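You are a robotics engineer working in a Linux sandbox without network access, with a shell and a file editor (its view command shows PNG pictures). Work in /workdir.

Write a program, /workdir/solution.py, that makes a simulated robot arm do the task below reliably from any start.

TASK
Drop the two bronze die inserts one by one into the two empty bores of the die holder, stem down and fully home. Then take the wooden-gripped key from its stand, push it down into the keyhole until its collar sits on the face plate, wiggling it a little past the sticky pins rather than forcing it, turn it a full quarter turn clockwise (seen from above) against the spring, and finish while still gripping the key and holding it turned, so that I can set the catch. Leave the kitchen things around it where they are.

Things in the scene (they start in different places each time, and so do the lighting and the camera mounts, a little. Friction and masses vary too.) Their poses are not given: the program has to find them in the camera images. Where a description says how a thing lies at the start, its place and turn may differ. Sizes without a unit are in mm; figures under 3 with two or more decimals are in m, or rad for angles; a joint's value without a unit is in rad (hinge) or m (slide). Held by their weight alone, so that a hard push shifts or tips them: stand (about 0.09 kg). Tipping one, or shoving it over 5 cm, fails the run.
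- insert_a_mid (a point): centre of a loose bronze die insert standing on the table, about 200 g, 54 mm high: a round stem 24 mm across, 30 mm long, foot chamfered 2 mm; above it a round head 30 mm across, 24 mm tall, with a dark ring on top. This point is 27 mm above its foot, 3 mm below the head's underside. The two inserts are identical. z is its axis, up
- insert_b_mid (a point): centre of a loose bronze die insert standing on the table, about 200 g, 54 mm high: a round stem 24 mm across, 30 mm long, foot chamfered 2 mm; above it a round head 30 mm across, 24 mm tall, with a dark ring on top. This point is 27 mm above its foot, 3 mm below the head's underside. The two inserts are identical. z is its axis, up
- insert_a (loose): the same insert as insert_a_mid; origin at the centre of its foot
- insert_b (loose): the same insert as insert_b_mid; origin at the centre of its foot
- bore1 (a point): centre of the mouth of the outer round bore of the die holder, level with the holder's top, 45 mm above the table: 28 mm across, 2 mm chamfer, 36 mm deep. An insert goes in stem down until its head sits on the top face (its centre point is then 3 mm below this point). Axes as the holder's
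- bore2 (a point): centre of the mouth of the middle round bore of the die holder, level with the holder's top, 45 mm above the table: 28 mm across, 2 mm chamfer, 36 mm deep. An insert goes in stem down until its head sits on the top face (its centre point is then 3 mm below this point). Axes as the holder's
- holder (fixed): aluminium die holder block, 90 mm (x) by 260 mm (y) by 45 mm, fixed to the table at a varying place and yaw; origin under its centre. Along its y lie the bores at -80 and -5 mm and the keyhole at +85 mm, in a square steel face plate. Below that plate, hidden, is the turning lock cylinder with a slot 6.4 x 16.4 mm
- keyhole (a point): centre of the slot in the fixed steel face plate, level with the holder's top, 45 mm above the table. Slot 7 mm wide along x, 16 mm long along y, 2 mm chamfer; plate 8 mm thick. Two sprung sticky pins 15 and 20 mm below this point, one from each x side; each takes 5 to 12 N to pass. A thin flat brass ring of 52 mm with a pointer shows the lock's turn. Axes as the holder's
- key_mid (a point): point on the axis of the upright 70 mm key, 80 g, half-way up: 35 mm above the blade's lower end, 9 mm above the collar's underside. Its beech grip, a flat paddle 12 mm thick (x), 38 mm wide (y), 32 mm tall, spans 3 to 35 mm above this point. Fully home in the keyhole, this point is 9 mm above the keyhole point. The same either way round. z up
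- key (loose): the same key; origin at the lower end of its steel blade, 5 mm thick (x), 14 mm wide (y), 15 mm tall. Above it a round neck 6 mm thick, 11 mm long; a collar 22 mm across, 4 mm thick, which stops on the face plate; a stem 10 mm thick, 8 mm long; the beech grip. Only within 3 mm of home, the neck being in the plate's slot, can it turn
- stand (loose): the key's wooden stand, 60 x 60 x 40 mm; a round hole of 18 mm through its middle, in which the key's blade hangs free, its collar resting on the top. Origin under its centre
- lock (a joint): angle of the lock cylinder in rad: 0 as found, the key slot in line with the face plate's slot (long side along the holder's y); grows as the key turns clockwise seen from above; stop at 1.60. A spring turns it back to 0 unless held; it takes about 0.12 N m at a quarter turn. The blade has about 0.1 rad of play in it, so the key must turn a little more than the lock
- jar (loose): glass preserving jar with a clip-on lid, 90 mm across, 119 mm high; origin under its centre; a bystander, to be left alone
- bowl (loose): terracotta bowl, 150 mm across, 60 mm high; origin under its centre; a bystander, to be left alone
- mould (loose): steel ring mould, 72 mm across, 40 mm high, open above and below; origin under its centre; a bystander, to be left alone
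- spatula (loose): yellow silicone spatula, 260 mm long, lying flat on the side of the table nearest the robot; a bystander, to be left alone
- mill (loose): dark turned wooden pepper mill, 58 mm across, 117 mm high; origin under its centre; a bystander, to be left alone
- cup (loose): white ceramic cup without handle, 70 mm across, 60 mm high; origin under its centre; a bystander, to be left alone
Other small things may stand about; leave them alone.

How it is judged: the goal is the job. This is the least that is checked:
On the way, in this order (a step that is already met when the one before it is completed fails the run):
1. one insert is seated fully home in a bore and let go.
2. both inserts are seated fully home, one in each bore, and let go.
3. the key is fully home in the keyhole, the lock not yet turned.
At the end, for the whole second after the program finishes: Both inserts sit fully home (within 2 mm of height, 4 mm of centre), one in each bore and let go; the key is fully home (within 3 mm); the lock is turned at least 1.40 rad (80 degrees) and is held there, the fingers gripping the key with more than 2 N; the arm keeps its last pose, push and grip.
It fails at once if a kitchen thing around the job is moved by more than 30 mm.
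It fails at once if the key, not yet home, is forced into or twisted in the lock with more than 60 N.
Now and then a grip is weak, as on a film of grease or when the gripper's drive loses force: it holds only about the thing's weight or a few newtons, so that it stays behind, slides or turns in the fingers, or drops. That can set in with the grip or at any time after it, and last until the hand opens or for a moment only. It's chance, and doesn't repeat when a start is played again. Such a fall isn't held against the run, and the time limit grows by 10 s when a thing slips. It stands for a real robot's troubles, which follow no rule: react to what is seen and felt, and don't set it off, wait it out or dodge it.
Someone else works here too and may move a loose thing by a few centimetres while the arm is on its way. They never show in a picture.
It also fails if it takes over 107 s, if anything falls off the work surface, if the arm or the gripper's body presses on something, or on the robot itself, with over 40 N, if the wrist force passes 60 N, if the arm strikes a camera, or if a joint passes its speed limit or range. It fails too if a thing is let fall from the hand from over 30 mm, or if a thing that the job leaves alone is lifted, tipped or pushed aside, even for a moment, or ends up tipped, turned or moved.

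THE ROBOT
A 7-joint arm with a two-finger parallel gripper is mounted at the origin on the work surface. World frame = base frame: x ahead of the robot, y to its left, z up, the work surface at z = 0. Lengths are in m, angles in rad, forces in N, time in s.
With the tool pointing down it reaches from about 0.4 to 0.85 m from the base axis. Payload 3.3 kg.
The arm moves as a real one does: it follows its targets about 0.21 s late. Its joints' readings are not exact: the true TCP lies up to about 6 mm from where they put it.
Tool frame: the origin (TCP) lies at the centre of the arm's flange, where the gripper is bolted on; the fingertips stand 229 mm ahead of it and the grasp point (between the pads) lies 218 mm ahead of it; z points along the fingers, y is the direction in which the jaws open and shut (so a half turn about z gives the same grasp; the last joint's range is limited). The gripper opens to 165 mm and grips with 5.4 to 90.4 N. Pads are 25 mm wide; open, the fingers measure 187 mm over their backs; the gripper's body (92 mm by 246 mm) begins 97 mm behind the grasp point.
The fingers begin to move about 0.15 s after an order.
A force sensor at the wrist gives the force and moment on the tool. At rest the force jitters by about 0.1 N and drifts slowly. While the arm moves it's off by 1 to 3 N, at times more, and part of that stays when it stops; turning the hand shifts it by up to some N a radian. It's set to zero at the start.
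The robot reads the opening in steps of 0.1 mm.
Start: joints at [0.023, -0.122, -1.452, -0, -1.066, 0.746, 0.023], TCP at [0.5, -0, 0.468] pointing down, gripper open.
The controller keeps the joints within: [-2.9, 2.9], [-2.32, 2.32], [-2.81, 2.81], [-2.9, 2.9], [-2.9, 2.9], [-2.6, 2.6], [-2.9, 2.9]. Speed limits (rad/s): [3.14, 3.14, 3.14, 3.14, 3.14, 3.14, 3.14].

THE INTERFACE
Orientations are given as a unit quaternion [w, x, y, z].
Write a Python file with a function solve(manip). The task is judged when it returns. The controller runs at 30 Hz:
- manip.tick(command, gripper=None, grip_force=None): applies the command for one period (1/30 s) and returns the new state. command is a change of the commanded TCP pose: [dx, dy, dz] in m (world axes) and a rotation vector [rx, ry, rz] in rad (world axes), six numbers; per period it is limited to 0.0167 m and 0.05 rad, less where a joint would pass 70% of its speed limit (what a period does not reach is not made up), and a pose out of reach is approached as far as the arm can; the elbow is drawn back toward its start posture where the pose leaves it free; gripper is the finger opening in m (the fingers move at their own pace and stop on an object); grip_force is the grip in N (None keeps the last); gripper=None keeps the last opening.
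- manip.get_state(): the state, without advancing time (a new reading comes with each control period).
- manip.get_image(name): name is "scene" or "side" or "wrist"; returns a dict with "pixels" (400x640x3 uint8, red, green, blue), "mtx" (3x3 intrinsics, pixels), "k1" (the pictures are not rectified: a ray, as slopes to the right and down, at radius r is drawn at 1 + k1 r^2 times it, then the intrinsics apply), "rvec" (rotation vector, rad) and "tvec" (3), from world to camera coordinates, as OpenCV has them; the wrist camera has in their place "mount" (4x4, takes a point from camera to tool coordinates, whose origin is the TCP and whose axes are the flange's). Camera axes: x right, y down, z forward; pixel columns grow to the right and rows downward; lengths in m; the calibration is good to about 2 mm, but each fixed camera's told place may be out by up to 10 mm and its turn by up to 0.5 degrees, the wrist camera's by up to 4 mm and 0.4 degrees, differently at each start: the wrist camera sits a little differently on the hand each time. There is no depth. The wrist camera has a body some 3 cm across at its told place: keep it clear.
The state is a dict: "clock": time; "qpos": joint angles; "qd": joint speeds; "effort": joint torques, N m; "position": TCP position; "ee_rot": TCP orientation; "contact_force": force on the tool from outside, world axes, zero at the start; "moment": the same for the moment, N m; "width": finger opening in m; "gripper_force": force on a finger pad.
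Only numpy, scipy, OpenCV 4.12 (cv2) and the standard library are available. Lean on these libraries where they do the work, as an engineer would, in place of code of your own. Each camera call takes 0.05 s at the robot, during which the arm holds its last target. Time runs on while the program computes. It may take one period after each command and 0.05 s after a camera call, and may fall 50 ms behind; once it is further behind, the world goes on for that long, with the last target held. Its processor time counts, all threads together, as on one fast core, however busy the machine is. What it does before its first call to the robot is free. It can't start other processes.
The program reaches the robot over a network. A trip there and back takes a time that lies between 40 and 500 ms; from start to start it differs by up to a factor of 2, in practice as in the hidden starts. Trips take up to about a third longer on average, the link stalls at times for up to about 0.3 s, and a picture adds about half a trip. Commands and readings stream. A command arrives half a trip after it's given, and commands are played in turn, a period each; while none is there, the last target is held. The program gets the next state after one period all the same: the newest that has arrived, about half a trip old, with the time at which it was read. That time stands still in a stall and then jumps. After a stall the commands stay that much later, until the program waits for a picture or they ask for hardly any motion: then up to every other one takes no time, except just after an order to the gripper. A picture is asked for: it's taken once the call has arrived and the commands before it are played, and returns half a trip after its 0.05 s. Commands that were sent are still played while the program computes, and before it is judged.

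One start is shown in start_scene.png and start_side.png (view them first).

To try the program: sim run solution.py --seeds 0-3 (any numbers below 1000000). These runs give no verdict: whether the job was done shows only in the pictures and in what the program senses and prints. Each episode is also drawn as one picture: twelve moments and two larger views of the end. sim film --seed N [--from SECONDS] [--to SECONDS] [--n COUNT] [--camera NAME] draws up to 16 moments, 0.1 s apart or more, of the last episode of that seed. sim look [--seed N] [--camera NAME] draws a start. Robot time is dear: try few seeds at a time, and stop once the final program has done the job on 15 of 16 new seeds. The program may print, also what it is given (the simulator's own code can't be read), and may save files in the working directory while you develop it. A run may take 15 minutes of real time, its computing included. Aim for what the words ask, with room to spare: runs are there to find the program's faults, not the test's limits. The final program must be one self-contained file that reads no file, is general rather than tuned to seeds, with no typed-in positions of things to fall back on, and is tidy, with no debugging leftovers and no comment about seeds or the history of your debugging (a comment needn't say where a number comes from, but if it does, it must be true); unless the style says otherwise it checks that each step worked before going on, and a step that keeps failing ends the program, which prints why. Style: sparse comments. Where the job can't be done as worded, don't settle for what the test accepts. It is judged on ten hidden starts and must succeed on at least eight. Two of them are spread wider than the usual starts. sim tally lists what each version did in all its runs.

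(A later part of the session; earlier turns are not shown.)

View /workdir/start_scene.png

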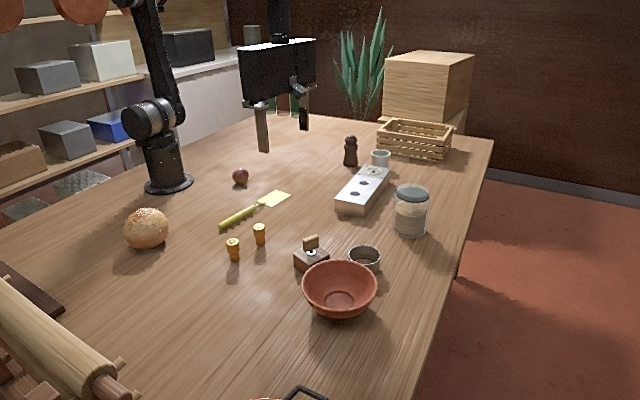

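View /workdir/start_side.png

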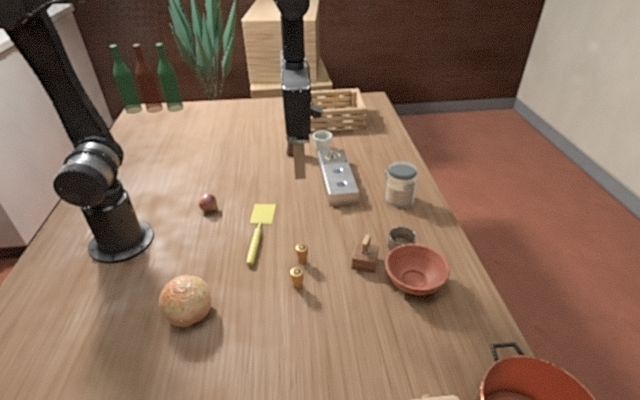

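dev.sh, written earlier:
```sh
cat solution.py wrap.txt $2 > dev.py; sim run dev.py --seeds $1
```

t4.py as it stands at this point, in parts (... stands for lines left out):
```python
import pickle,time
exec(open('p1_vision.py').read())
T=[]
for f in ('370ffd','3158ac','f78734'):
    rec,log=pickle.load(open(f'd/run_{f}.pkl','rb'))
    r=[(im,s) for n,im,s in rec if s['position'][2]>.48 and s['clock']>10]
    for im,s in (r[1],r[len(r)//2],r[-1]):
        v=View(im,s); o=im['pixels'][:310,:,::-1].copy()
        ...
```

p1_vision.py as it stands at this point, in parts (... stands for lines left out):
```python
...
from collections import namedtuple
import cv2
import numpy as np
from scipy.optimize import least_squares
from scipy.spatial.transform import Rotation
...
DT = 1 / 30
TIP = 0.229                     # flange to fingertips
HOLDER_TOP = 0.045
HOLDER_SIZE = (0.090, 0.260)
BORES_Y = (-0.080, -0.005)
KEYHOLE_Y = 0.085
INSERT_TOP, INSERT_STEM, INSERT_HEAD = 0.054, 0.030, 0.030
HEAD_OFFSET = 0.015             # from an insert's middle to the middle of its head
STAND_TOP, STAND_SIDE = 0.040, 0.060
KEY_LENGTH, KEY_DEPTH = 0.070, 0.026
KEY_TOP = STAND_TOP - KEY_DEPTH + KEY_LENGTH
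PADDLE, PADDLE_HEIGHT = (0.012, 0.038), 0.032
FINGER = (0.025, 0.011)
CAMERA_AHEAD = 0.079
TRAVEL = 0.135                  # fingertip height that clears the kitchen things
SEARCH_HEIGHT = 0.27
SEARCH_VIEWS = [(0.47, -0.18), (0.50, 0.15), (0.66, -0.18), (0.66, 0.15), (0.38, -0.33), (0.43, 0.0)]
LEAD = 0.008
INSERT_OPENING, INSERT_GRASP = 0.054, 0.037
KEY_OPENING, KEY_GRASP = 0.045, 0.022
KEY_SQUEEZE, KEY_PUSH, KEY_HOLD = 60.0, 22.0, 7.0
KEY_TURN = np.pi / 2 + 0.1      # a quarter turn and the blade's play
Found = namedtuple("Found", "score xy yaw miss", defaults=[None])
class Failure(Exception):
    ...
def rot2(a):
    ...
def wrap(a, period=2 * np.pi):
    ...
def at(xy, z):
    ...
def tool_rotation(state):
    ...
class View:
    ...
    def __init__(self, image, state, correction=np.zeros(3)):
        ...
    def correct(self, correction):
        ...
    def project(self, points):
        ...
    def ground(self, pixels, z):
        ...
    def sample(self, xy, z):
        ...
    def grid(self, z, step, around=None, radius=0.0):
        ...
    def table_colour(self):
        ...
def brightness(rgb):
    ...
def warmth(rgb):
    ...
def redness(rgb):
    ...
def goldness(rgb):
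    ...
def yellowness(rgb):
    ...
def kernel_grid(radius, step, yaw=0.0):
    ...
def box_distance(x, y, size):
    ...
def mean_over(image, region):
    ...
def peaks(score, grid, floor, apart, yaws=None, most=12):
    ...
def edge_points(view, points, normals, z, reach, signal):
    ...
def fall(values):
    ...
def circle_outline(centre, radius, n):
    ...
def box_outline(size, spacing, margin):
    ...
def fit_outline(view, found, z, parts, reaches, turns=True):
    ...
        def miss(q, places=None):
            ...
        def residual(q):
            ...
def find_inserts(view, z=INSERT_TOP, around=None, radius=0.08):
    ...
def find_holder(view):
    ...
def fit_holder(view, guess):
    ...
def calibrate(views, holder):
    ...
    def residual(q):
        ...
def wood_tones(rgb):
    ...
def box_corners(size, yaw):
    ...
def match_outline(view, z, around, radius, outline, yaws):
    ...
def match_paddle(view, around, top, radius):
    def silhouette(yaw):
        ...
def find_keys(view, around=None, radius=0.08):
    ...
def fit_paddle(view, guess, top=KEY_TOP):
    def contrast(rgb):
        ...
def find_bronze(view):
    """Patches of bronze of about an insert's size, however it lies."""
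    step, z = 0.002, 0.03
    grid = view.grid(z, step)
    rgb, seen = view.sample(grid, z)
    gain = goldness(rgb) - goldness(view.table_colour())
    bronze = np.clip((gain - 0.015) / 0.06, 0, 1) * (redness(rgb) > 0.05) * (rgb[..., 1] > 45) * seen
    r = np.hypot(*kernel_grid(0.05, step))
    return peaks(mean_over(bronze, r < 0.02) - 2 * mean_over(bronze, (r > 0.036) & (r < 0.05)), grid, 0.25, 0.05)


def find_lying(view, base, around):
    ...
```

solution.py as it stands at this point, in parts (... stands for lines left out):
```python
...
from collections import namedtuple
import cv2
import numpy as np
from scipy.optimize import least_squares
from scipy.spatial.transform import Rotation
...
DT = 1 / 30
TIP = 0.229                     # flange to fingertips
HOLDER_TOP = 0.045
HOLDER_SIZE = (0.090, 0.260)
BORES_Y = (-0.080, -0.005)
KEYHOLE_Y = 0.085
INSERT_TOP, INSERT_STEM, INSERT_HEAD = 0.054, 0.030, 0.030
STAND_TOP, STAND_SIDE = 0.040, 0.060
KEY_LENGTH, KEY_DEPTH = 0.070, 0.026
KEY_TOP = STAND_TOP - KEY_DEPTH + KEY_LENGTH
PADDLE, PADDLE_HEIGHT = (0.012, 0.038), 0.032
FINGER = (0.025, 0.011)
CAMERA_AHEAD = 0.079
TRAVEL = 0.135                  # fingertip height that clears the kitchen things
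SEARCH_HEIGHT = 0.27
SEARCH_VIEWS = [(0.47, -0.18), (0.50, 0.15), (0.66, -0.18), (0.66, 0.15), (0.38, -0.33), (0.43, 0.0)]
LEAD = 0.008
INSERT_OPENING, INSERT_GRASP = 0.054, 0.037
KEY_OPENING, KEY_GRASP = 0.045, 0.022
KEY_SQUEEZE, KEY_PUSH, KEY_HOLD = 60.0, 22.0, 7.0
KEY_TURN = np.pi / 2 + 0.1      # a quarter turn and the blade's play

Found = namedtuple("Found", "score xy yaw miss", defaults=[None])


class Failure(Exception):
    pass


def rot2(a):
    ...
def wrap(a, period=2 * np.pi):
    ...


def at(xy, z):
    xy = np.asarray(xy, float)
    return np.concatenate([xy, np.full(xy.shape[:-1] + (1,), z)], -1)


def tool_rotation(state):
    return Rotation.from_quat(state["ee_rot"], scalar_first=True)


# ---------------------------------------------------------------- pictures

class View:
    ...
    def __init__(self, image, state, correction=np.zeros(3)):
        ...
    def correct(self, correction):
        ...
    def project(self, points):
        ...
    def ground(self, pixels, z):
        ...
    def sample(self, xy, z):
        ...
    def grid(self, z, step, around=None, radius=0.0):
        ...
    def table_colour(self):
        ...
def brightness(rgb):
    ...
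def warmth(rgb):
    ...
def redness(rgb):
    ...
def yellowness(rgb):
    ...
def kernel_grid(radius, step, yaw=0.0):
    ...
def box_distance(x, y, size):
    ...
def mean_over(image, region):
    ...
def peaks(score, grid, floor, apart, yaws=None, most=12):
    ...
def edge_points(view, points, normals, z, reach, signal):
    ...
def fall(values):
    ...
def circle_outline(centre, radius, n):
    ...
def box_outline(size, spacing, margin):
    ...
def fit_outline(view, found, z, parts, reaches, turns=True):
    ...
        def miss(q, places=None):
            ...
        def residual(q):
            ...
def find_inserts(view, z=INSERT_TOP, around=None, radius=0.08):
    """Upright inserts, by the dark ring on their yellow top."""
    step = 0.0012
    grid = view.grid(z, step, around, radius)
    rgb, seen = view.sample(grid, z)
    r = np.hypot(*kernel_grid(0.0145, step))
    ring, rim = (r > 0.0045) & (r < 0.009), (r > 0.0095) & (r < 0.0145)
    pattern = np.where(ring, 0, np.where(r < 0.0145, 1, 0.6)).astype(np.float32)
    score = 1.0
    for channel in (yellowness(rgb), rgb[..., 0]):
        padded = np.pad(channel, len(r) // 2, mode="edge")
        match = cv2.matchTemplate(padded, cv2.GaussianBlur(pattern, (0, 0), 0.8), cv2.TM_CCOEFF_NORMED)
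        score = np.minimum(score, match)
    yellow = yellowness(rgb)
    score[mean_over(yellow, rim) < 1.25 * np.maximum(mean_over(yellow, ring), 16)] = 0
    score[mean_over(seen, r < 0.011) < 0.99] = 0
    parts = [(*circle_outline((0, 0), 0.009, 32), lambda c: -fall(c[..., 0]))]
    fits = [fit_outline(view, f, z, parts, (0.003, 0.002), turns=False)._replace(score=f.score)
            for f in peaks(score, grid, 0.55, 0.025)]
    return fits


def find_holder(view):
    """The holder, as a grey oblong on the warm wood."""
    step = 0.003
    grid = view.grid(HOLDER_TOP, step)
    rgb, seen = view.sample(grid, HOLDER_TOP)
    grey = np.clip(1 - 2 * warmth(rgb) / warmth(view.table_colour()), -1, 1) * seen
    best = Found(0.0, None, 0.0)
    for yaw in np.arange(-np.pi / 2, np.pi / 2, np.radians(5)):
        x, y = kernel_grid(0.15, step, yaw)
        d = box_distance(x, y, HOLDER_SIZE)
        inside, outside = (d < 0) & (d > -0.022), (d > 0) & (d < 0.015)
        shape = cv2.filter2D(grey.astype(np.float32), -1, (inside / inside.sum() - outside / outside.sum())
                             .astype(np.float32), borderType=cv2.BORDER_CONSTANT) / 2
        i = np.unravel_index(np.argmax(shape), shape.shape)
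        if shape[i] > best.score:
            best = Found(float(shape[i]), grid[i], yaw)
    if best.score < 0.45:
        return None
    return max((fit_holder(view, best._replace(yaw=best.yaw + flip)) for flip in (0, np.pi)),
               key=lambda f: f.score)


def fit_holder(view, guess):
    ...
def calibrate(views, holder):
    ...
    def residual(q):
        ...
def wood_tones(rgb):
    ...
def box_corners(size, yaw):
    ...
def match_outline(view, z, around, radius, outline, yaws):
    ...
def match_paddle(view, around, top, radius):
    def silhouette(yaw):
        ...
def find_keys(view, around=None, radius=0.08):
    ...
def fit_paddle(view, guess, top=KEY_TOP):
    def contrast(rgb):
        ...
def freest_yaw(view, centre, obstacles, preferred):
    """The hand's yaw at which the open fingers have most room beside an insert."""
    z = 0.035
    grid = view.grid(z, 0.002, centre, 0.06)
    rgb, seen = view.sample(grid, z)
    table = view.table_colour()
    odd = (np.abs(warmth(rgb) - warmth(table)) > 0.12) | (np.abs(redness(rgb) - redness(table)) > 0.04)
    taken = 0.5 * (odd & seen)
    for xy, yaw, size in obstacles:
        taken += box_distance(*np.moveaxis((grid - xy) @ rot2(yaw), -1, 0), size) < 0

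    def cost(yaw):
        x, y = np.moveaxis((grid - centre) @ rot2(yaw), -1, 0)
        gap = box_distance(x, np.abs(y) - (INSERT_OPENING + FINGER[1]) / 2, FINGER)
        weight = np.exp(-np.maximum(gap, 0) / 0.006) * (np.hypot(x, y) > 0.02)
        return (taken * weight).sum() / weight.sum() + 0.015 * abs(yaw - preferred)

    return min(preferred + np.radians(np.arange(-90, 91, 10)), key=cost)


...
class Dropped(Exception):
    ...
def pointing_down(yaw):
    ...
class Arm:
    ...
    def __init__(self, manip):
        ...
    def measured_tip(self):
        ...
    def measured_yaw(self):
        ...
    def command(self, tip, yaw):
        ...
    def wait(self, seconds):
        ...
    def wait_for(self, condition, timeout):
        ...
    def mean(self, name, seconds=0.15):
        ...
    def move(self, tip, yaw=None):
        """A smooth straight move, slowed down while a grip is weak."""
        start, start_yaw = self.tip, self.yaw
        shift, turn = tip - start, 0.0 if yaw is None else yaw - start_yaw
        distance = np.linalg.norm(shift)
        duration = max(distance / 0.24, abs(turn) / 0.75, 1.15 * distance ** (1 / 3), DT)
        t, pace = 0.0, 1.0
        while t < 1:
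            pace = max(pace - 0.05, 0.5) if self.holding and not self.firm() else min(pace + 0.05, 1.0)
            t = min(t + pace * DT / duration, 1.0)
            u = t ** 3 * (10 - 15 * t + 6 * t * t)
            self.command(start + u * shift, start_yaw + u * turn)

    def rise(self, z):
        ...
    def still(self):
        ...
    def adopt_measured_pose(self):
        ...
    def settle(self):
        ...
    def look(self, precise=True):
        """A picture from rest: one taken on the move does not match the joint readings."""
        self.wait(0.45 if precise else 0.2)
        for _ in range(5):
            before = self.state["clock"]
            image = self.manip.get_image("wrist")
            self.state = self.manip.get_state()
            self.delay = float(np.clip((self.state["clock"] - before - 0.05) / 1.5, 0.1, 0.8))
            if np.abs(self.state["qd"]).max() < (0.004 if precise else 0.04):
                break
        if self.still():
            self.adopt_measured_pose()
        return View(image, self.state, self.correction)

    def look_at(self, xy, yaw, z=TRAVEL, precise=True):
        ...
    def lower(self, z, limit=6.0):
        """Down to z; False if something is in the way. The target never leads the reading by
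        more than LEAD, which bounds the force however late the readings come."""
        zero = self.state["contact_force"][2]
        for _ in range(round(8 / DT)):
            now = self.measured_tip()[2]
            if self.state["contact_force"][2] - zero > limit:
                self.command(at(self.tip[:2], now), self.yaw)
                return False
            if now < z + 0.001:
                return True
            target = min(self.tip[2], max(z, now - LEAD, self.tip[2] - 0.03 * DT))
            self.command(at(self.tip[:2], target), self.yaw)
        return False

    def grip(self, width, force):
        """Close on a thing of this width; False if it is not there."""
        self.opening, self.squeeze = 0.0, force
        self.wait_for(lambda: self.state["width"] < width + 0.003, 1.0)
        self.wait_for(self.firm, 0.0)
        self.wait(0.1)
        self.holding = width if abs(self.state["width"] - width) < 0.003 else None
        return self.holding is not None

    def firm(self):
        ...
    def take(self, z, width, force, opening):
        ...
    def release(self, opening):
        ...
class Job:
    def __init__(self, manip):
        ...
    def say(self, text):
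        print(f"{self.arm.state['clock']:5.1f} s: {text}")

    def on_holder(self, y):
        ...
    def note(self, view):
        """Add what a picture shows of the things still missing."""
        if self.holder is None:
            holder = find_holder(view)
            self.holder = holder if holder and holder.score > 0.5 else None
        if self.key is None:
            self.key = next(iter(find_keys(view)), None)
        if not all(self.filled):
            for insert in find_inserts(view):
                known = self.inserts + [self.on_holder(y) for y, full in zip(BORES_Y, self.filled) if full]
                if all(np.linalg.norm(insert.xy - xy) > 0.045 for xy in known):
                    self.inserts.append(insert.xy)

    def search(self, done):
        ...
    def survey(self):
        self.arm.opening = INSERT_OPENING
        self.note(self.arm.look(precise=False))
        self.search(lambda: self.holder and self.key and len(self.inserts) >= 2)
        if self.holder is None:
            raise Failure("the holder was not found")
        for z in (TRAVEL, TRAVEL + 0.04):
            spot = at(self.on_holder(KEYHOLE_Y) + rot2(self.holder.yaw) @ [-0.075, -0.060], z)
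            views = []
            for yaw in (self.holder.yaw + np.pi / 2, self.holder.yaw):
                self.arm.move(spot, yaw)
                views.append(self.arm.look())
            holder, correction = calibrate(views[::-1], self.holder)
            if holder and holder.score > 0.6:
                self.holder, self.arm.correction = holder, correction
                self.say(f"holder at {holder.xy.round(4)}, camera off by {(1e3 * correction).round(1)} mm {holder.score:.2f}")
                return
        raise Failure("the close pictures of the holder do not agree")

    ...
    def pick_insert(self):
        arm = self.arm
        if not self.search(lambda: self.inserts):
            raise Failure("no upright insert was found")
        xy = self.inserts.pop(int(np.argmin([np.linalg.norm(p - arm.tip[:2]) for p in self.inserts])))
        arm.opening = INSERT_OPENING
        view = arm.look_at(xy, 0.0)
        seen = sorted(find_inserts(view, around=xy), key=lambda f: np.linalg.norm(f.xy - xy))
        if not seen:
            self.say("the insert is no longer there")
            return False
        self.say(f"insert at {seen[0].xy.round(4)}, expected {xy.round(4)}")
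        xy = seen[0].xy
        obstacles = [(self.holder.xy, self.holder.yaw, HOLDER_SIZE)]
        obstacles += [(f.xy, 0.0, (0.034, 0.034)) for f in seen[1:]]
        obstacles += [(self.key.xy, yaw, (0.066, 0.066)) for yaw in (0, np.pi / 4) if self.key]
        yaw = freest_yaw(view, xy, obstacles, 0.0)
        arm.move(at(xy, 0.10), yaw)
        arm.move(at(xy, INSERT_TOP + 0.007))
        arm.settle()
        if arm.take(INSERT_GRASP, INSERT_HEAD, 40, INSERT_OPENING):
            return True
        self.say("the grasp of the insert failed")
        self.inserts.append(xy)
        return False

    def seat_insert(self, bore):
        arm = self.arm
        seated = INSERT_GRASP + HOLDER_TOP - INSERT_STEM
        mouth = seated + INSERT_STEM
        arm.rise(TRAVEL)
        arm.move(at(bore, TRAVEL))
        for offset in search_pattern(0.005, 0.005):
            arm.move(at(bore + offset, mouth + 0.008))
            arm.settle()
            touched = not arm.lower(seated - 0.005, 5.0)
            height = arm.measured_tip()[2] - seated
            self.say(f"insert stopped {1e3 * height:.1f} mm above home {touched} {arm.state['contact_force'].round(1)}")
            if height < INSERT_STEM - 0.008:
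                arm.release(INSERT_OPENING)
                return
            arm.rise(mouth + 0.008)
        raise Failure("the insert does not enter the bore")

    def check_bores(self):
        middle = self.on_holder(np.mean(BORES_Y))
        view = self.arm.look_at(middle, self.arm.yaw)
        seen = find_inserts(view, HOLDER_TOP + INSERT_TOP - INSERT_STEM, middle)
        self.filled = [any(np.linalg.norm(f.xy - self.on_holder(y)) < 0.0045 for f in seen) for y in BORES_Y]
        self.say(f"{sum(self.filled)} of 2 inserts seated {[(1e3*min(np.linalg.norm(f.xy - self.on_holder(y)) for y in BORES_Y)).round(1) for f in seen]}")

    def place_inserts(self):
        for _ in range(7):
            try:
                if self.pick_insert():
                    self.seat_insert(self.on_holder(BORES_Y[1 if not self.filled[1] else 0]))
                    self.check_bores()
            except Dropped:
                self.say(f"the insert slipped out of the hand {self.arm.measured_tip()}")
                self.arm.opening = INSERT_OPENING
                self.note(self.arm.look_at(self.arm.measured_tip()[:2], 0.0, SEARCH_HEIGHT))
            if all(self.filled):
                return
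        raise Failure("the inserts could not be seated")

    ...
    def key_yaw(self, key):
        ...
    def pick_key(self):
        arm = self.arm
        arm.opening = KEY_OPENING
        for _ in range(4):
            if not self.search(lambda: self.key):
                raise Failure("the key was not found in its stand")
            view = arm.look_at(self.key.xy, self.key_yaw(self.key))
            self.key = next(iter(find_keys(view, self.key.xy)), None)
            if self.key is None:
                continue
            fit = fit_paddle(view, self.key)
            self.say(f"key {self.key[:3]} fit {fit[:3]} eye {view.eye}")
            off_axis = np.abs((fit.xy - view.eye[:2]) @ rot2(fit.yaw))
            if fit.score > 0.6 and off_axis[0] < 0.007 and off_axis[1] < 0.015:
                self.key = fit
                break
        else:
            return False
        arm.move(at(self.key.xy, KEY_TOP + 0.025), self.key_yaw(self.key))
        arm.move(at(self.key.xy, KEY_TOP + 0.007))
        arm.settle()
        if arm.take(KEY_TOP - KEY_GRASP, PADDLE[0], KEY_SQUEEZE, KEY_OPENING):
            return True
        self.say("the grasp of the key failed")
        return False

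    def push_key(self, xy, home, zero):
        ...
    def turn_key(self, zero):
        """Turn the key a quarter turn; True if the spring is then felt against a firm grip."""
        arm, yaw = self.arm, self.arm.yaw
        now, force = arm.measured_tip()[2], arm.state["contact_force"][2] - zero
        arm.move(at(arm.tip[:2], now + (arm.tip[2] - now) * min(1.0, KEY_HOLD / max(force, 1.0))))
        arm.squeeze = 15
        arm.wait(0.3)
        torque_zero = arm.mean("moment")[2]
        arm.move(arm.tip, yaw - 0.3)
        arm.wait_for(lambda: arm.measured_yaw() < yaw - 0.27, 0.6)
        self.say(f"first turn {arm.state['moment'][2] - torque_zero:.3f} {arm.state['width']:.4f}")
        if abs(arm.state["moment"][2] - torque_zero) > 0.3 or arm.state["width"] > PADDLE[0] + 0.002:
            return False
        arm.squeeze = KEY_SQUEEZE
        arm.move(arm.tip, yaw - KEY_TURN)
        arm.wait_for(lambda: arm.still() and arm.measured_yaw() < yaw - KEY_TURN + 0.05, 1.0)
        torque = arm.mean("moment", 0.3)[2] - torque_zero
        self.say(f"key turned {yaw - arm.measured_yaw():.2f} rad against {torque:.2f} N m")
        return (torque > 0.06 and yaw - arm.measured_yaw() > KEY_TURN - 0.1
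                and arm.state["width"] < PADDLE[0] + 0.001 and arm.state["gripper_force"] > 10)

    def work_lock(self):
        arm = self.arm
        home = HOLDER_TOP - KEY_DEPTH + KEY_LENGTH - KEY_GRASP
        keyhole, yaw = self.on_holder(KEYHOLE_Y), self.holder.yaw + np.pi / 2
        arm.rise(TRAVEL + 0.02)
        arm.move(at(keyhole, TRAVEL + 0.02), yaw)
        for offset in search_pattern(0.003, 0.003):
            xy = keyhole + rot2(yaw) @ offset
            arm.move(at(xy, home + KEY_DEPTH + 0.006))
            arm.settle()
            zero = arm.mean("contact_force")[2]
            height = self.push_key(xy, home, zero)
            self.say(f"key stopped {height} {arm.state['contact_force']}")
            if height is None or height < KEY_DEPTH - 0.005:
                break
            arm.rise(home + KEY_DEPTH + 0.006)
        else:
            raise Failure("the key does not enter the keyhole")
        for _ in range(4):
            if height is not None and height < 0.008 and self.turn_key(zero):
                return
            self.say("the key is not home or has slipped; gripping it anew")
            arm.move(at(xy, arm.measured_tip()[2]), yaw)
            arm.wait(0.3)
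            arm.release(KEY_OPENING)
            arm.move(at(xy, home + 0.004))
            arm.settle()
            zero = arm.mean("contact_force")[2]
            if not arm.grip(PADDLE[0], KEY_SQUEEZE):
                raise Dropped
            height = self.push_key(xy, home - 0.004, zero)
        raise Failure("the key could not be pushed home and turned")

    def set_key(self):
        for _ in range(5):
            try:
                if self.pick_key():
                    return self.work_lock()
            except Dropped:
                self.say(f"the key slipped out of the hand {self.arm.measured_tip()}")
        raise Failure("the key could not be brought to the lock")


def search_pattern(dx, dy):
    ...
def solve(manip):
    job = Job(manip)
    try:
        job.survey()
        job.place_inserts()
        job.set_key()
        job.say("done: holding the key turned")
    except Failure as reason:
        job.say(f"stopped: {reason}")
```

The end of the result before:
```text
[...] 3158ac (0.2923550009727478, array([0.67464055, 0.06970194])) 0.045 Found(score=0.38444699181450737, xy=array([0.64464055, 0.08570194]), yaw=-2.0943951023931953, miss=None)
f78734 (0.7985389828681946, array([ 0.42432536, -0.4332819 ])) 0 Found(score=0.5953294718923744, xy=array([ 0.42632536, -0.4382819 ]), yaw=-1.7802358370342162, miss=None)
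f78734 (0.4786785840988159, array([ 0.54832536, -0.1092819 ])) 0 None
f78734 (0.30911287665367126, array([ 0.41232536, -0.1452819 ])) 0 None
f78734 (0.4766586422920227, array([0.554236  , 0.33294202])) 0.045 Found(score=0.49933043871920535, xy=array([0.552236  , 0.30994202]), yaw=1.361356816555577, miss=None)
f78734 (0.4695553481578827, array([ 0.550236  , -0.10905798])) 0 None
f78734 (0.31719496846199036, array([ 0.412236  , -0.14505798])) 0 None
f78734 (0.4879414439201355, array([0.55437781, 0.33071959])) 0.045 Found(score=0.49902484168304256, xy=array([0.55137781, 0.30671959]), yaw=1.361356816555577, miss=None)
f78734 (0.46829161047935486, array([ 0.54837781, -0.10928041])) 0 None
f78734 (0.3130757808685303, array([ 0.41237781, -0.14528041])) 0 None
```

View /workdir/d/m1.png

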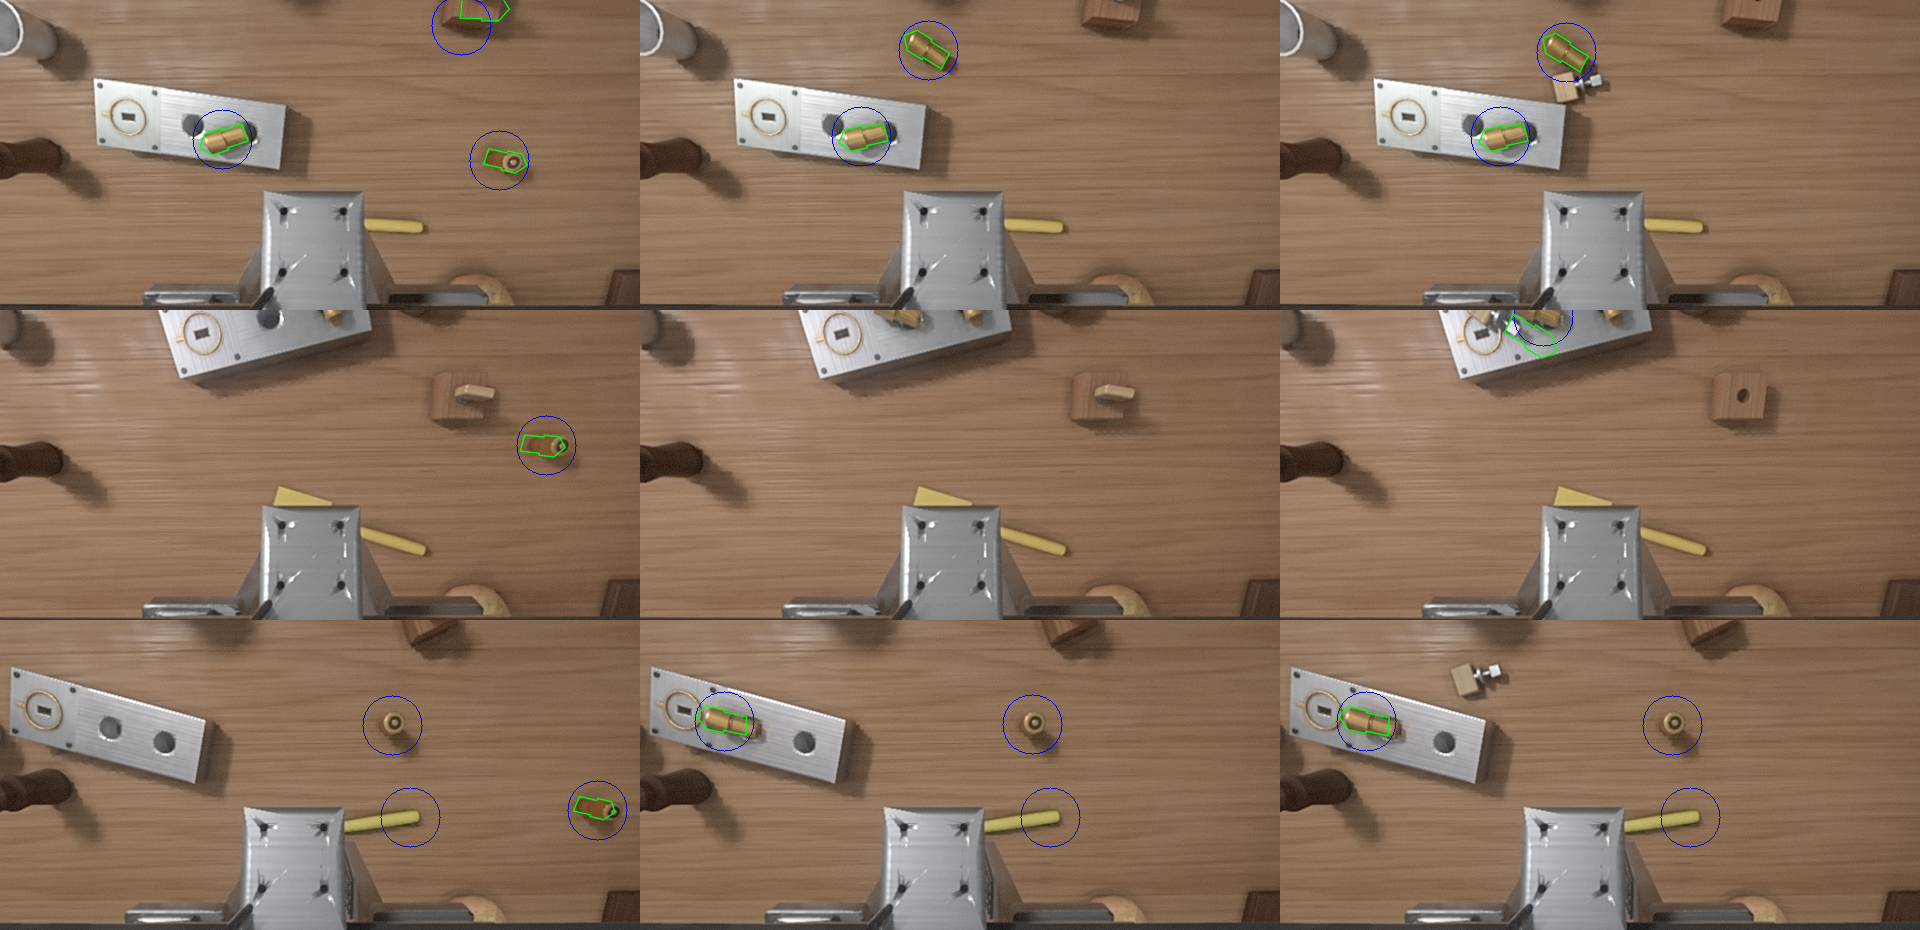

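```bash
cd /workdir; python3 - <<'E'
s=open('p1_vision.py').read()
def rep(a,b):
    global s
    assert s.count(a)==1,(a,s.count(a)); s=s.replace(a,b)
a=s.index("TRAVEL = "); b=s.index("Found = namedtuple")
s=s[:a]+'''# Heights are the fingertips'.
TRAVEL, INSERT_CARRY, KEY_CARRY, SEARCH_HEIGHT = 0.135, 0.145, 0.175, 0.27
SEARCH_VIEWS = np.array([(0.44, -0.20), (0.50, 0.15), (0.66, -0.18), (0.36, -0.33), (0.41, 0.0),
                         (0.66, 0.15), (0.55, -0.42)])
LEAD = 0.008
INSERT_OPENING, INSERT_GRASP, INSERT_SQUEEZE = 0.054, 0.037, 40.0
LYING_TILT, STANDING_TILT = np.radians(-30), np.radians(57)
KEY_OPENING, KEY_GRASP = 0.045, 0.022
KEY_HOME = HOLDER_TOP - KEY_DEPTH + KEY_LENGTH - KEY_GRASP
KEY_SQUEEZE, KEY_PUSH, KEY_HOLD = 60.0, 25.0, 7.0
KEY_TURN = np.pi / 2 + 0.1      # a quarter turn and the blade's play

'''+s[b:]
rep("grid, 0.25, 0.05)","grid, 0.35, 0.05)")
rep('''def tool_rotation''','''def bearing(xy):
    return np.arctan2(xy[1], xy[0])


def tool_rotation''')
rep("""    fits = [fit_outline(view, f, z, parts, (0.003, 0.002), turns=False)._replace(score=f.score)
            for f in peaks(score, grid, 0.55, 0.025)]
    return fits
""","""    return [fit_outline(view, f, z, parts, (0.003, 0.002), turns=False)._replace(score=f.score)
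            for f in peaks(score, grid, 0.55, 0.025)]
""")
rep("""    return max((fit_holder(view, best._replace(yaw=best.yaw + flip)) for flip in (0, np.pi)),
               key=lambda f: f.score)
""","""    best = max((fit_holder(view, best._replace(yaw=best.yaw + flip)) for flip in (0, np.pi)),
               key=lambda f: f.score)
    return best if best.score > 0.5 else None
""")
open('p1_vision.py','w').write(s)
E
cat > p2_robot.py <<'E'


# ---------------------------------------------------------------- free room

def local_xy(grid, xy, yaw):
    return np.moveaxis((grid - xy) @ rot2(yaw), -1, 0)


def covered(grid, boxes):
    return np.any([box_distance(*local_xy(grid, xy, yaw), size) < 0 for xy, yaw, size in boxes], 0)


def not_table(view, grid):
    rgb, seen = view.sample(grid, 0.03)
    table = view.table_colour()
    odd = (np.abs(warmth(rgb) - warmth(table)) > 0.12) | (np.abs(redness(rgb) - redness(table)) > 0.04)
    return odd & seen, seen


def freest_yaw(view, centre, boxes, preferred):
    """The hand's yaw at which the open fingers have most room beside an insert."""
    grid = view.grid(0.0, 0.002, centre, 0.06)
    taken = 0.5 * not_table(view, grid)[0] + covered(grid, boxes)

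    def cost(yaw):
        x, y = local_xy(grid, centre, yaw)
        gap = box_distance(x, np.abs(y) - (INSERT_OPENING + FINGER[1]) / 2, FINGER)
        weight = np.exp(-np.maximum(gap, 0) / 0.006) * (np.hypot(x, y) > 0.02)
        return (taken * weight).sum() / weight.sum() + 0.015 * abs(yaw - preferred)

    return min(preferred + np.radians(np.arange(-90, 91, 10)), key=cost)


def freest_site(views, boxes):
    """A bare spot within reach, with room for the hand leaning low toward the robot."""
    grid = np.dstack(np.meshgrid(np.arange(0.25, 0.8, 0.008), np.arange(-0.55, 0.45, 0.008)))
    odd, seen = np.sum([not_table(view, grid) for view in views], 0)
    taken = (odd + 0.05) / (seen + 0.15) + 3 * covered(grid, boxes)

    def cost(xy):
        x, y = local_xy(grid, xy, bearing(xy))
        fingers = box_distance(x + 0.01, y, (0.13, 0.12)) < 0
        body = box_distance(x + 0.13, y, (0.17, 0.30)) < 0
        return 2 * taken[fingers].mean() + taken[body].mean()

    return min((rot2(a) @ [r, 0] for r in np.arange(0.54, 0.69, 0.035) for a in np.arange(-0.6, 0.4, 0.05)),
               key=cost)


# ---------------------------------------------------------------- the arm

class Dropped(Exception):
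    pass


def hand_rotation(yaw, tilt):
    return Rotation.from_euler("ZY", [yaw, np.pi - tilt])


def capped(vector, length):
    return vector * min(1.0, length / (np.linalg.norm(vector) + 1e-12))


class Arm:
    """Moves the point between the fingertips. At yaw 0 the camera is on the side away from the
    robot; a positive tilt swings the fingers toward the camera's side."""

    def __init__(self, manip):
        self.manip, self.state = manip, manip.get_state()
        self.tip, self.yaw, self.tilt = self.measured_tip(), 0.0, 0.0
        self.opening = self.squeeze = self.holding = None
        self.delay = 0.3
        self.correction = np.zeros(3)
        self.trust_reading()

    def measured_tip(self):
        return self.state["position"] + tool_rotation(self.state).apply([0, 0, TIP])

    def height(self):
        return self.measured_tip()[2]

    def turn_error(self):
        return (tool_rotation(self.state) * hand_rotation(self.yaw, self.tilt).inv()).as_rotvec()

    def still(self, below=0.012):
        return np.abs(self.state["qd"]).max() < below

    def on_target(self):
        return np.linalg.norm(self.measured_tip() - self.tip) < 0.001 and np.linalg.norm(self.turn_error()) < 0.01

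    def firm(self):
        return self.state["gripper_force"] > 0.4 * self.squeeze

    def trust_reading(self):
        """At rest in free air the reading is the controller's target, whatever it has cut short."""
        self.sent = np.array(self.state["position"]), tool_rotation(self.state)

    def command(self, tip, yaw=None, tilt=None):
        self.tip = np.array(tip, float)
        self.yaw = self.yaw if yaw is None else yaw
        self.tilt = self.tilt if tilt is None else tilt
        rotation = hand_rotation(self.yaw, self.tilt)
        shift = capped(self.tip - rotation.apply([0, 0, TIP]) - self.sent[0], 0.0166)
        turn = capped((rotation * self.sent[1].inv()).as_rotvec(), 0.0499)
        self.sent = self.sent[0] + shift, Rotation.from_rotvec(turn) * self.sent[1]
        self.state = self.manip.tick(np.r_[shift, turn], self.opening, self.squeeze)
        if self.holding and self.state["width"] < 0.5 * self.holding:
            self.holding = None
            raise Dropped

    def wait(self, seconds):
        for _ in range(round(seconds / DT)):
            self.command(self.tip)

    def wait_for(self, condition, timeout):
        for _ in range(round((timeout + self.delay) / DT)):
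            if condition():
                return True
            self.wait(DT)
        return condition()

    def mean(self, name, seconds=0.15):
        values = []
        for _ in range(round(seconds / DT)):
            self.wait(DT)
            values.append(self.state[name])
        return np.mean(values, 0)

    def move(self, tip, yaw=None, tilt=None):
        """A smooth straight move, slowed down while a grip is weak."""
        start = np.r_[self.tip, self.yaw, self.tilt]
        end = np.r_[tip, self.yaw if yaw is None else yaw, self.tilt if tilt is None else tilt]
        turn, lean = np.abs(end - start)[3:]
        swing = lean + turn * np.sin(max(abs(start[4]), abs(end[4])))
        distance = np.linalg.norm((end - start)[:3]) + TIP * swing
        duration = max(distance / 0.24, np.hypot(turn, lean) / 0.75, 1.15 * distance ** (1 / 3), DT)
        t, pace = 0.0, 1.0
        while t < 1:
            pace = max(pace - 0.05, 0.5) if self.holding and not self.firm() else min(pace + 0.05, 1.0)
            t = min(t + pace * DT / duration, 1.0)
            pose = start + t ** 3 * (10 - 15 * t + 6 * t * t) * (end - start)
            self.command(pose[:3], pose[3], pose[4])

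    def rise(self, z):
        if self.tip[2] < z:
            self.move(at(self.tip[:2], z))

    def settle(self):
        for _ in range(3):
            if self.wait_for(lambda: self.still() and self.on_target(), 1.0):
                return
            if self.still():
                self.trust_reading()
        if np.linalg.norm(self.measured_tip() - self.tip) > 0.004:
            raise Failure("the arm cannot reach its target")

    def look(self, precise=True):
        """A picture from rest: one taken on the move does not match the joint readings."""
        self.wait(0.45 if precise else 0.2)
        for _ in range(5):
            before = self.state["clock"]
            image = self.manip.get_image("wrist")
            self.state = self.manip.get_state()
            self.delay = float(np.clip((self.state["clock"] - before - 0.05) / 1.5, 0.1, 0.8))
            if self.still(0.004 if precise else 0.04):
                break
        if self.still(0.004) and not self.on_target():
            self.trust_reading()
        return View(image, self.state, self.correction)

    def look_at(self, xy, yaw, z=TRAVEL, precise=True):
        self.rise(TRAVEL)
        self.move(at(xy - rot2(yaw) @ [CAMERA_AHEAD, 0], z), yaw, 0.0)
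        return self.look(precise)

    def lower(self, z, limit=6.0):
        """Down to z; False if something is in the way. The target never leads the reading by
        more than LEAD, which bounds the force however late the readings come."""
        zero = self.state["contact_force"][2]
        for _ in range(round(8 / DT)):
            now = self.height()
            if self.state["contact_force"][2] - zero > limit:
                self.command(at(self.tip[:2], now))
                return False
            if now < z + 0.001:
                return True
            self.command(at(self.tip[:2], min(self.tip[2], max(z, now - LEAD, self.tip[2] - 0.03 * DT))))
        return False

    def grip(self, width, force):
        """Close on a thing of this width; False if it is not there."""
        self.opening, self.squeeze = 0.0, force
        self.wait_for(lambda: self.state["width"] < width + 0.003, 1.0)
        self.wait_for(self.firm, 0.0)
        self.wait(0.1)
        self.holding = width if abs(self.state["width"] - width) < 0.003 else None
        return self.holding is not None

    def release(self, opening):
        self.opening, self.holding = opening, None
        self.wait_for(lambda: self.state["width"] > opening - 0.006, 1.0)

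    def take(self, z, width, force, opening):
        """Go down to z, grip, and start to lift. A grip that gives way is set down and renewed."""
        xy = self.tip[:2]
        for _ in range(3):
            if not (self.lower(z) and self.grip(width, force)):
                break
            for _ in range(round(2 / DT)):
                if not self.firm() or self.height() > z + 0.006:
                    break
                self.command(at(xy, min(self.tip[2] + 0.04 * DT, z + 0.02)))
            if self.firm():
                return True
            self.holding = None
            self.move(at(xy, min(self.tip[2], self.height() + 0.002)))
            self.wait(self.delay + 0.2)
            self.lower(z)
            self.release(opening)
        self.release(opening)
        return False


# ---------------------------------------------------------------- the job

def offsets(step):
    return step * np.array([(0, 0), (1, 0), (-1, 0), (0, 1), (0, -1), (1, 1), (-1, 1), (-1, -1), (1, -1)])


def yaw_across(xy, paddle_yaw):
    """The hand's yaw with the pads on the paddle's flats and room to turn a quarter clockwise."""
    middle = bearing(xy) + 0.9
    return middle + wrap(paddle_yaw + np.pi / 2 - middle, np.pi)


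class Job:
    def __init__(self, manip):
        self.arm = Arm(manip)
        self.holder = self.key = None
        self.inserts, self.ruled_out, self.overviews = [], [], []
        self.filled = [False, False]

    def say(self, text):
        print(f"{self.arm.state['clock']:5.1f} s: {text}")

    def on_holder(self, y):
        return self.holder.xy + rot2(self.holder.yaw) @ [0, y]

    def level_at(self, xy):
        return HOLDER_TOP if covered(xy, [(self.holder.xy, self.holder.yaw, HOLDER_SIZE)]) else 0.0

    def seated(self):
        return [self.on_holder(y) for y, full in zip(BORES_Y, self.filled) if full]

    def known_boxes(self):
        boxes = [(self.holder.xy, self.holder.yaw, HOLDER_SIZE)]
        boxes += [(xy, 0.0, (0.034, 0.034)) for xy in self.inserts]
        return boxes + [(self.key.xy, yaw, (0.066, 0.066)) for yaw in (0, np.pi / 4) if self.key]

    # ------------------------------------------------------------ finding things

    def note(self, view, fallen=False):
        """Add what a picture shows of the things still missing."""
        self.overviews.append(view)
        self.holder = self.holder or find_holder(view)
        self.key = self.key or next(iter(find_keys(view)), None)
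        if all(self.filled):
            return
        for found in find_inserts(view) + (find_bronze(view) if fallen else []):
            gaps = [np.linalg.norm(found.xy - xy) - 0.045 for xy in self.inserts]
            gaps += [np.linalg.norm(found.xy - xy) - 0.025 for xy in self.seated() + self.ruled_out]
            if min(gaps, default=1) > 0:
                self.inserts.append(found.xy)

    def search(self, done, views=SEARCH_VIEWS, fallen=False):
        for xy in views:
            if not done():
                self.note(self.arm.look_at(xy, 0.0, SEARCH_HEIGHT, precise=False), fallen)
        return done()

    def survey(self):
        self.arm.opening = INSERT_OPENING
        self.note(self.arm.look(precise=False))
        self.search(lambda: self.key and len(self.inserts) >= 2, SEARCH_VIEWS[:1])
        if not self.search(lambda: self.holder, np.roll(SEARCH_VIEWS, -1, 0)):
            raise Failure("the holder was not found")
        for z in (TRAVEL, TRAVEL + 0.04, TRAVEL + 0.02):
            yaw = wrap(self.holder.yaw, np.pi)
            spot = at(self.on_holder(KEYHOLE_Y) + rot2(yaw) @ [-0.075, -0.060], z)
            views = []
            for turn in (np.pi / 2, 0.0):
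                self.arm.move(spot, yaw + turn)
                views.append(self.arm.look())
            holder, correction = calibrate(views[::-1], self.holder)
            if holder and holder.score > 0.6:
                self.holder, self.arm.correction = holder, correction
                return self.say(f"holder found at {holder.xy.round(3)}")
            self.holder = find_holder(views[1]) or self.holder
        raise Failure("the close pictures of the holder do not agree")

    # ------------------------------------------------------------ inserts

    def check_bores(self, view):
        seen = find_inserts(view, HOLDER_TOP + INSERT_TOP - INSERT_STEM, self.on_holder(np.mean(BORES_Y)))
        for i, y in enumerate(BORES_Y):
            self.filled[i] |= any(np.linalg.norm(f.xy - self.on_holder(y)) < 0.0045 for f in seen)

    def handle_insert(self, xy):
        """Look closely at the insert near xy, then seat it or, if it lies on its side, stand it up."""
        arm, base = self.arm, self.level_at(xy)
        yaw = 0.0 if np.linalg.norm(xy) > 0.43 else bearing(xy) + 1.3
        arm.opening = INSERT_OPENING
        view = arm.look_at(xy, yaw, TRAVEL + base)
        if base:
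            self.check_bores(view)
        upright = [f.xy for f in find_inserts(view, base + INSERT_TOP, xy)
                   if all(np.linalg.norm(f.xy - other) > 0.02 for other in self.seated())]
        upright.sort(key=lambda p: np.linalg.norm(p - xy))
        if upright and np.linalg.norm(upright[0] - xy) < 0.06:
            xy = upright[0]
            self.inserts = upright[1:] + [p for p in self.inserts
                                          if all(np.linalg.norm(p - q) > 0.045 for q in upright)]
            arm.move(at(xy, base + 0.10), freest_yaw(view, xy, self.known_boxes(), yaw))
            arm.move(at(xy, base + INSERT_TOP + 0.007))
            arm.settle()
            if arm.take(base + INSERT_GRASP, INSERT_HEAD, INSERT_SQUEEZE, INSERT_OPENING):
                return self.seat_insert()
            self.say("the grasp of the insert failed")
            return self.inserts.insert(0, xy)
        lying = find_lying(view, base, xy)
        if lying:
            self.inserts.insert(0, self.stand_up(lying, base))
        else:
            self.say("no loose insert is where one was expected")
            self.ruled_out.append(xy)

    def seat_insert(self):
        arm = self.arm
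        bore = self.on_holder(BORES_Y[0 if self.filled[1] else 1])
        home = INSERT_GRASP + HOLDER_TOP - INSERT_STEM
        above = home + INSERT_STEM + 0.008
        arm.rise(INSERT_CARRY)
        arm.move(at(bore, INSERT_CARRY), np.clip(arm.yaw, -0.7, 0.7))
        for offset in offsets(0.006):
            arm.move(at(bore + offset, above))
            arm.settle()
            arm.lower(home - 0.005, 5.0)
            if arm.height() < home + INSERT_STEM - 0.008:
                break
            self.say("the insert missed the bore")
            arm.rise(above)
        else:
            raise Failure("the insert does not enter the bore")
        arm.release(INSERT_OPENING)
        middle = self.on_holder(np.mean(BORES_Y))
        self.check_bores(arm.look_at(middle, arm.yaw, precise=False))
        self.say(f"{sum(self.filled)} of 2 inserts seated")
        if not any(np.array_equal(bore, xy) for xy in self.seated()):
            self.inserts.insert(0, bore)

    def stand_up(self, lying, base):
        """Grip a fallen insert's head at a slant, swing it upright and set it on the table.
        Returns where it is afterwards."""
        arm = self.arm
        self.say("standing a fallen insert up")
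        site = freest_site(self.overviews, self.known_boxes())
        xy = lying.xy + rot2(lying.yaw) @ [HEAD_OFFSET - 0.003, 0]
        yaw = bearing(xy) + np.clip(wrap(lying.yaw - bearing(xy)), -2.7, 2.7)
        arm.move(at(xy, TRAVEL + base), yaw, LYING_TILT)
        arm.move(at(xy, base + 0.05))
        arm.settle()
        arm.lower(base + 0.002, 4.0)
        z = arm.height() + 0.002
        arm.rise(z)
        arm.wait(arm.delay + 0.3)
        if z > base + 0.02 or not arm.take(z, INSERT_HEAD, INSERT_SQUEEZE, INSERT_OPENING):
            self.say("the fallen insert could not be gripped")
            return lying.xy
        arm.rise(INSERT_CARRY)
        arm.move(at(site, INSERT_CARRY), bearing(site), STANDING_TILT)
        arm.move(at(site, 0.07))
        arm.settle()
        arm.lower(0.025, 4.0)
        arm.wait(0.2)
        arm.release(INSERT_OPENING)
        return site

    def place_inserts(self):
        self.inserts.sort(key=lambda xy: np.linalg.norm(xy - self.holder.xy))
        for _ in range(10):
            if not self.search(lambda: self.inserts, fallen=True):
                raise Failure("an insert was not found")
            try:
                self.handle_insert(self.inserts.pop(0))
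            except Dropped:
                self.say("the insert slipped out of the hand")
                self.arm.opening = INSERT_OPENING
                others = len(self.inserts)
                self.search(lambda: len(self.inserts) > others, [self.arm.measured_tip()[:2]], fallen=True)
                self.inserts = self.inserts[others:] + self.inserts[:others]
            if all(self.filled):
                return
        raise Failure("the inserts could not be seated")

    # ------------------------------------------------------------ key

    def locate_key(self):
        """Measure the paddle from straight above, where its top hides its sides."""
        for _ in range(5):
            if not self.search(lambda: self.key):
                raise Failure("the key is not in its stand")
            view = self.arm.look_at(self.key.xy, yaw_across(self.key.xy, self.key.yaw))
            self.key = next(iter(find_keys(view, self.key.xy)), None)
            if self.key:
                fit = fit_paddle(view, self.key)
                across, along = np.abs((fit.xy - view.eye[:2]) @ rot2(fit.yaw))
                if fit.score > 0.5 and across < 0.007 and along < 0.015:
                    self.key = fit
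                    return
        raise Failure("the key's paddle could not be measured")

    def pick_key(self):
        arm = self.arm
        arm.opening = KEY_OPENING
        self.locate_key()
        arm.move(at(self.key.xy, KEY_TOP + 0.025), yaw_across(self.key.xy, self.key.yaw))
        arm.move(at(self.key.xy, KEY_TOP + 0.007))
        arm.settle()
        return arm.take(KEY_TOP - KEY_GRASP, PADDLE[0], KEY_SQUEEZE, KEY_OPENING)

    def push_key(self, slack=0.0):
        """Press the key down, wiggling while it resists. Returns the fingertips' height above
        KEY_HOME at a firm stop, or None if they slid down the paddle."""
        arm = self.arm
        (*xy, z), yaw = arm.tip, arm.yaw
        zero = arm.mean("contact_force")[2]
        phase = wiggle = spiral = boost = 0.0
        heights = []
        for _ in range(round(14 / DT)):
            now, force = arm.height(), arm.state["contact_force"][2] - zero
            gap = now - KEY_HOME
            if gap < -0.007 - slack:
                arm.move(at(xy, now), yaw)
                return None
            at_mouth, at_home = gap > KEY_DEPTH - 0.004, -0.003 < gap < 0.003 and not slack
            limit = 9.0 if at_mouth else 14.0 if at_home else KEY_PUSH
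            heights = heights + [now] if force > limit - 3 else []
            patience = round((2.5 if at_mouth else 0.4 if at_home else 1.2) / DT)
            if len(heights) >= patience and np.ptp(heights[-patience:]) < 0.0003:
                break

            # The arm is a spring: its target's lead over the reading sets the push.
            stalled = now - z > 0.003 + boost and np.abs(arm.state["qd"][1:3]).max() < 0.004
            boost = np.clip(boost + (0.002 if stalled and force < limit else -0.0005) * DT, 0, 0.006)
            lead = (0.005 if gap > 0.014 and force < 3 else 0.0035) + boost
            if force < limit:
                z = min(z, max(z - 0.016 * DT, now - lead))
            elif force > limit + 4:
                z += 0.002 * DT

            if at_mouth:
                spiral = min(spiral + 0.002 * DT * (force > 3), 0.004)
            elif spiral:
                xy, spiral = arm.measured_tip()[:2], 0.0
            phase += 2 * np.pi * 1.2 * DT
            wiggle = np.clip(wiggle + (0.2 if force > 2.5 and gap > 0.002 - slack else -0.1), 0, 1)
            sway = rot2(yaw) @ [spiral * np.sin(phase), (spiral + 0.0006 * wiggle) * np.cos(phase)]
            arm.command(at(xy + sway, z), yaw + 0.045 * wiggle * np.sin(phase))
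        if at_mouth:
            arm.move(at(xy, now), yaw)
        else:
            arm.move(at(xy, now + (z - now) * min(1.0, KEY_HOLD / max(force, 1.0))), yaw)
        return gap

    def enter_keyhole(self, keyhole, yaw):
        arm, above = self.arm, KEY_HOME + KEY_DEPTH + 0.006
        arm.rise(KEY_CARRY)
        arm.move(at(keyhole, KEY_CARRY), yaw)
        for offset in offsets(0.005)[:5]:
            arm.move(at(keyhole + rot2(yaw) @ offset, above))
            arm.settle()
            gap = self.push_key()
            if gap is None or gap < KEY_DEPTH - 0.004:
                return gap
            self.say("the key missed the keyhole")
            arm.rise(max(above, arm.height() + 0.006))
        raise Failure("the key does not enter the keyhole")

    def turn_key(self):
        """Turn the key a quarter turn; True if the spring is then felt against a firm grip."""
        arm, yaw = self.arm, self.arm.yaw

        def arrived():
            return abs(arm.turn_error()[2]) < 0.03

        # A light grip at first, so that a key that cannot turn parts the fingers and is not forced.
        arm.squeeze = 15.0
        arm.wait(0.3)
        zero = arm.mean("moment")[2]
        arm.move(arm.tip, yaw - 0.3)
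        arm.wait_for(arrived, 0.6)
        if arm.state["moment"][2] - zero > 0.3 or arm.state["width"] > PADDLE[0] + 0.002:
            return False
        arm.squeeze = KEY_SQUEEZE
        arm.move(arm.tip, yaw - KEY_TURN)
        arm.wait_for(lambda: arrived() and arm.still(), 1.0)
        torque = arm.mean("moment", 0.3)[2] - zero
        self.say(f"key turned {KEY_TURN - arm.turn_error()[2]:.2f} rad against {torque:.2f} N m")
        return torque > 0.06 and arrived() and arm.firm() and arm.state["width"] < PADDLE[0] + 0.001

    def regrip_key(self, xy, yaw):
        """Let go of the key, which stands in the keyhole, grip it anew and press it home."""
        arm, z = self.arm, KEY_HOME + 0.004
        arm.holding = None
        arm.move(at(xy, max(arm.tip[2], arm.height())), yaw)
        arm.wait(0.3)
        arm.release(KEY_OPENING)
        arm.rise(z)
        arm.settle()
        if not (arm.lower(z) and arm.grip(PADDLE[0], KEY_SQUEEZE)):
            raise Failure("the key is no longer in the keyhole")
        return self.push_key(slack=0.005)

    def set_key(self):
        arm, keyhole = self.arm, self.on_holder(KEYHOLE_Y)
        yaw = yaw_across(keyhole, self.holder.yaw)
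        for _ in range(5):
            try:
                if self.pick_key():
                    gap = self.enter_keyhole(keyhole, yaw)
                    break
                self.say("the grasp of the key failed")
            except Dropped:
                self.say("the key slipped out of the hand")
                if np.linalg.norm(arm.measured_tip()[:2] - keyhole) < 0.01:
                    gap = None
                    break
        else:
            raise Failure("the key could not be brought to the lock")
        for _ in range(5):
            try:
                if gap is not None and gap < 0.008:
                    self.say(f"key pressed down to {1e3 * gap:.1f} mm from where its home was expected")
                    if self.turn_key():
                        return
                self.say("the key is not home or not firmly held; gripping it anew")
                gap = self.regrip_key(arm.tip[:2], yaw)
            except Dropped:
                gap = None
        raise Failure("the key could not be pushed home and turned")


def solve(manip):
    job = Job(manip)
    try:
        job.survey()
        job.place_inserts()
        job.set_key()
        job.say("done: holding the key turned")
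    except Failure as reason:
        job.arm.command(job.arm.measured_tip())
        job.say(f"stopped: {reason}")
E
cat p1_vision.py p2_robot.py > solution.py
cat > ex3.txt <<'E'

_seat=Job.seat_insert
def _s(self,st={'n':0}):
    arm=self.arm; st['n']+=1; rng=np.random.default_rng()
    if st['n']==1: st['at']=rng.integers(1,3)
    if st['n']==st['at']:
        cmd=arm.command; start=arm.tip[:2]; d=rng.uniform(.2,.8)*np.linalg.norm(start-self.holder.xy)
        def c(*a):
            if np.linalg.norm(arm.tip[:2]-start)>d and 'k' not in st: st['k']=0; arm.opening=.045; print('TEST drop',arm.tip)
            if 'k' in st:
                st['k']+=1
                if st['k']==8: arm.opening=0.; arm.command=cmd
            cmd(*a)
        arm.command=c
    _seat(self)
Job.seat_insert=_s
E
sh dev.sh 13-15 ex3.txt | cut -c1-200
```

```text
seed 13: stopped at 107.01 s: out of time (107.01 s, 0.88 s of it while the program computed)
  peaks (forces smoothed over 0.04 s; joint_speed as a share of its limit): {'wrist_N': 39.78, 'joint_speed': 0.42}; upsets: ['insert_a was moved 32 mm at 7.3 s']
  printed:
    d/run_9df223.pkl
      6.0 s: holder found at [0.521 0.18 ]
     20.0 s: 1 of 2 inserts seated
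    TEST drop [ 0.49506284 -0.03765853  0.145     ]
     29.0 s: the insert slipped out of the hand
     31.9 s: standing a fallen insert up
     38.6 s: the fallen insert could not be gripped
     42.2 s: standing a fallen insert up
     48.9 s: the fallen insert could not be gripped
     52.1 s: standing a fallen insert up
     59.0 s: the fallen insert could not be gripped
     62.1 s: standing a fallen insert up
     69.0 s: the fallen insert could not be gripped
     72.5 s: standing a fallen insert up
     79.3 s: the fallen insert could not be gripped
     82.9 s: standing a fallen insert up
     89.6 s: the fallen insert could not be gripped
     93.2 s: standing a fallen insert up
     99.9 s: the fallen insert could not be gripped
    103.1 s: standing a fallen insert up
seed 14: ran (85.72 s, 0.75 s of it while the program computed)
  peaks (forces smoothed over 0.04 s; joint_speed as a share of its limit): {'wrist_N': 26.38, 'joint_speed': 0.62}
  printed:
    d/run_a58a88.pkl
      8.4 s: holder found at [0.67  0.063]
    TEST drop [ 0.5911293  -0.01227702  0.145     ]
     15.7 s: the insert slipped out of the hand
     18.5 s: standing a fallen insert up
     53.1 s: 1 of 2 inserts seated
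     66.6 s: 2 of 2 inserts seated
     80.0 s: key pressed down to 0.2 mm from where its home was expected
     84.3 s: key turned 1.67 rad against 0.18 N m
     84.3 s: done: holding the key turned
seed 15: ran (86.82 s, 0.47 s of it while the program computed)
  peaks (forces smoothed over 0.04 s; joint_speed as a share of its limit): {'wrist_N': 17.34, 'joint_speed': 0.61}
  printed:
    d/run_29f784.pkl
      5.9 s: holder found at [0.547 0.284]
    TEST drop [0.54783618 0.18181454 0.145     ]
     15.1 s: the insert slipped out of the hand
     17.7 s: standing a fallen insert up
     50.3 s: 1 of 2 inserts seated
     66.3 s: 2 of 2 inserts seated
     81.5 s: key pressed down to -0.6 mm from where its home was expected
     85.4 s: key turned 1.67 rad against 0.22 N m
     85.4 s: done: holding the key turned
seed 13 drawn, picture: /workdir/pics/film_22_13.png
seed 14 drawn, picture: /workdir/pics/film_22_14.png
seed 15 drawn, picture: /workdir/pics/film_22_15.png
3 run
```

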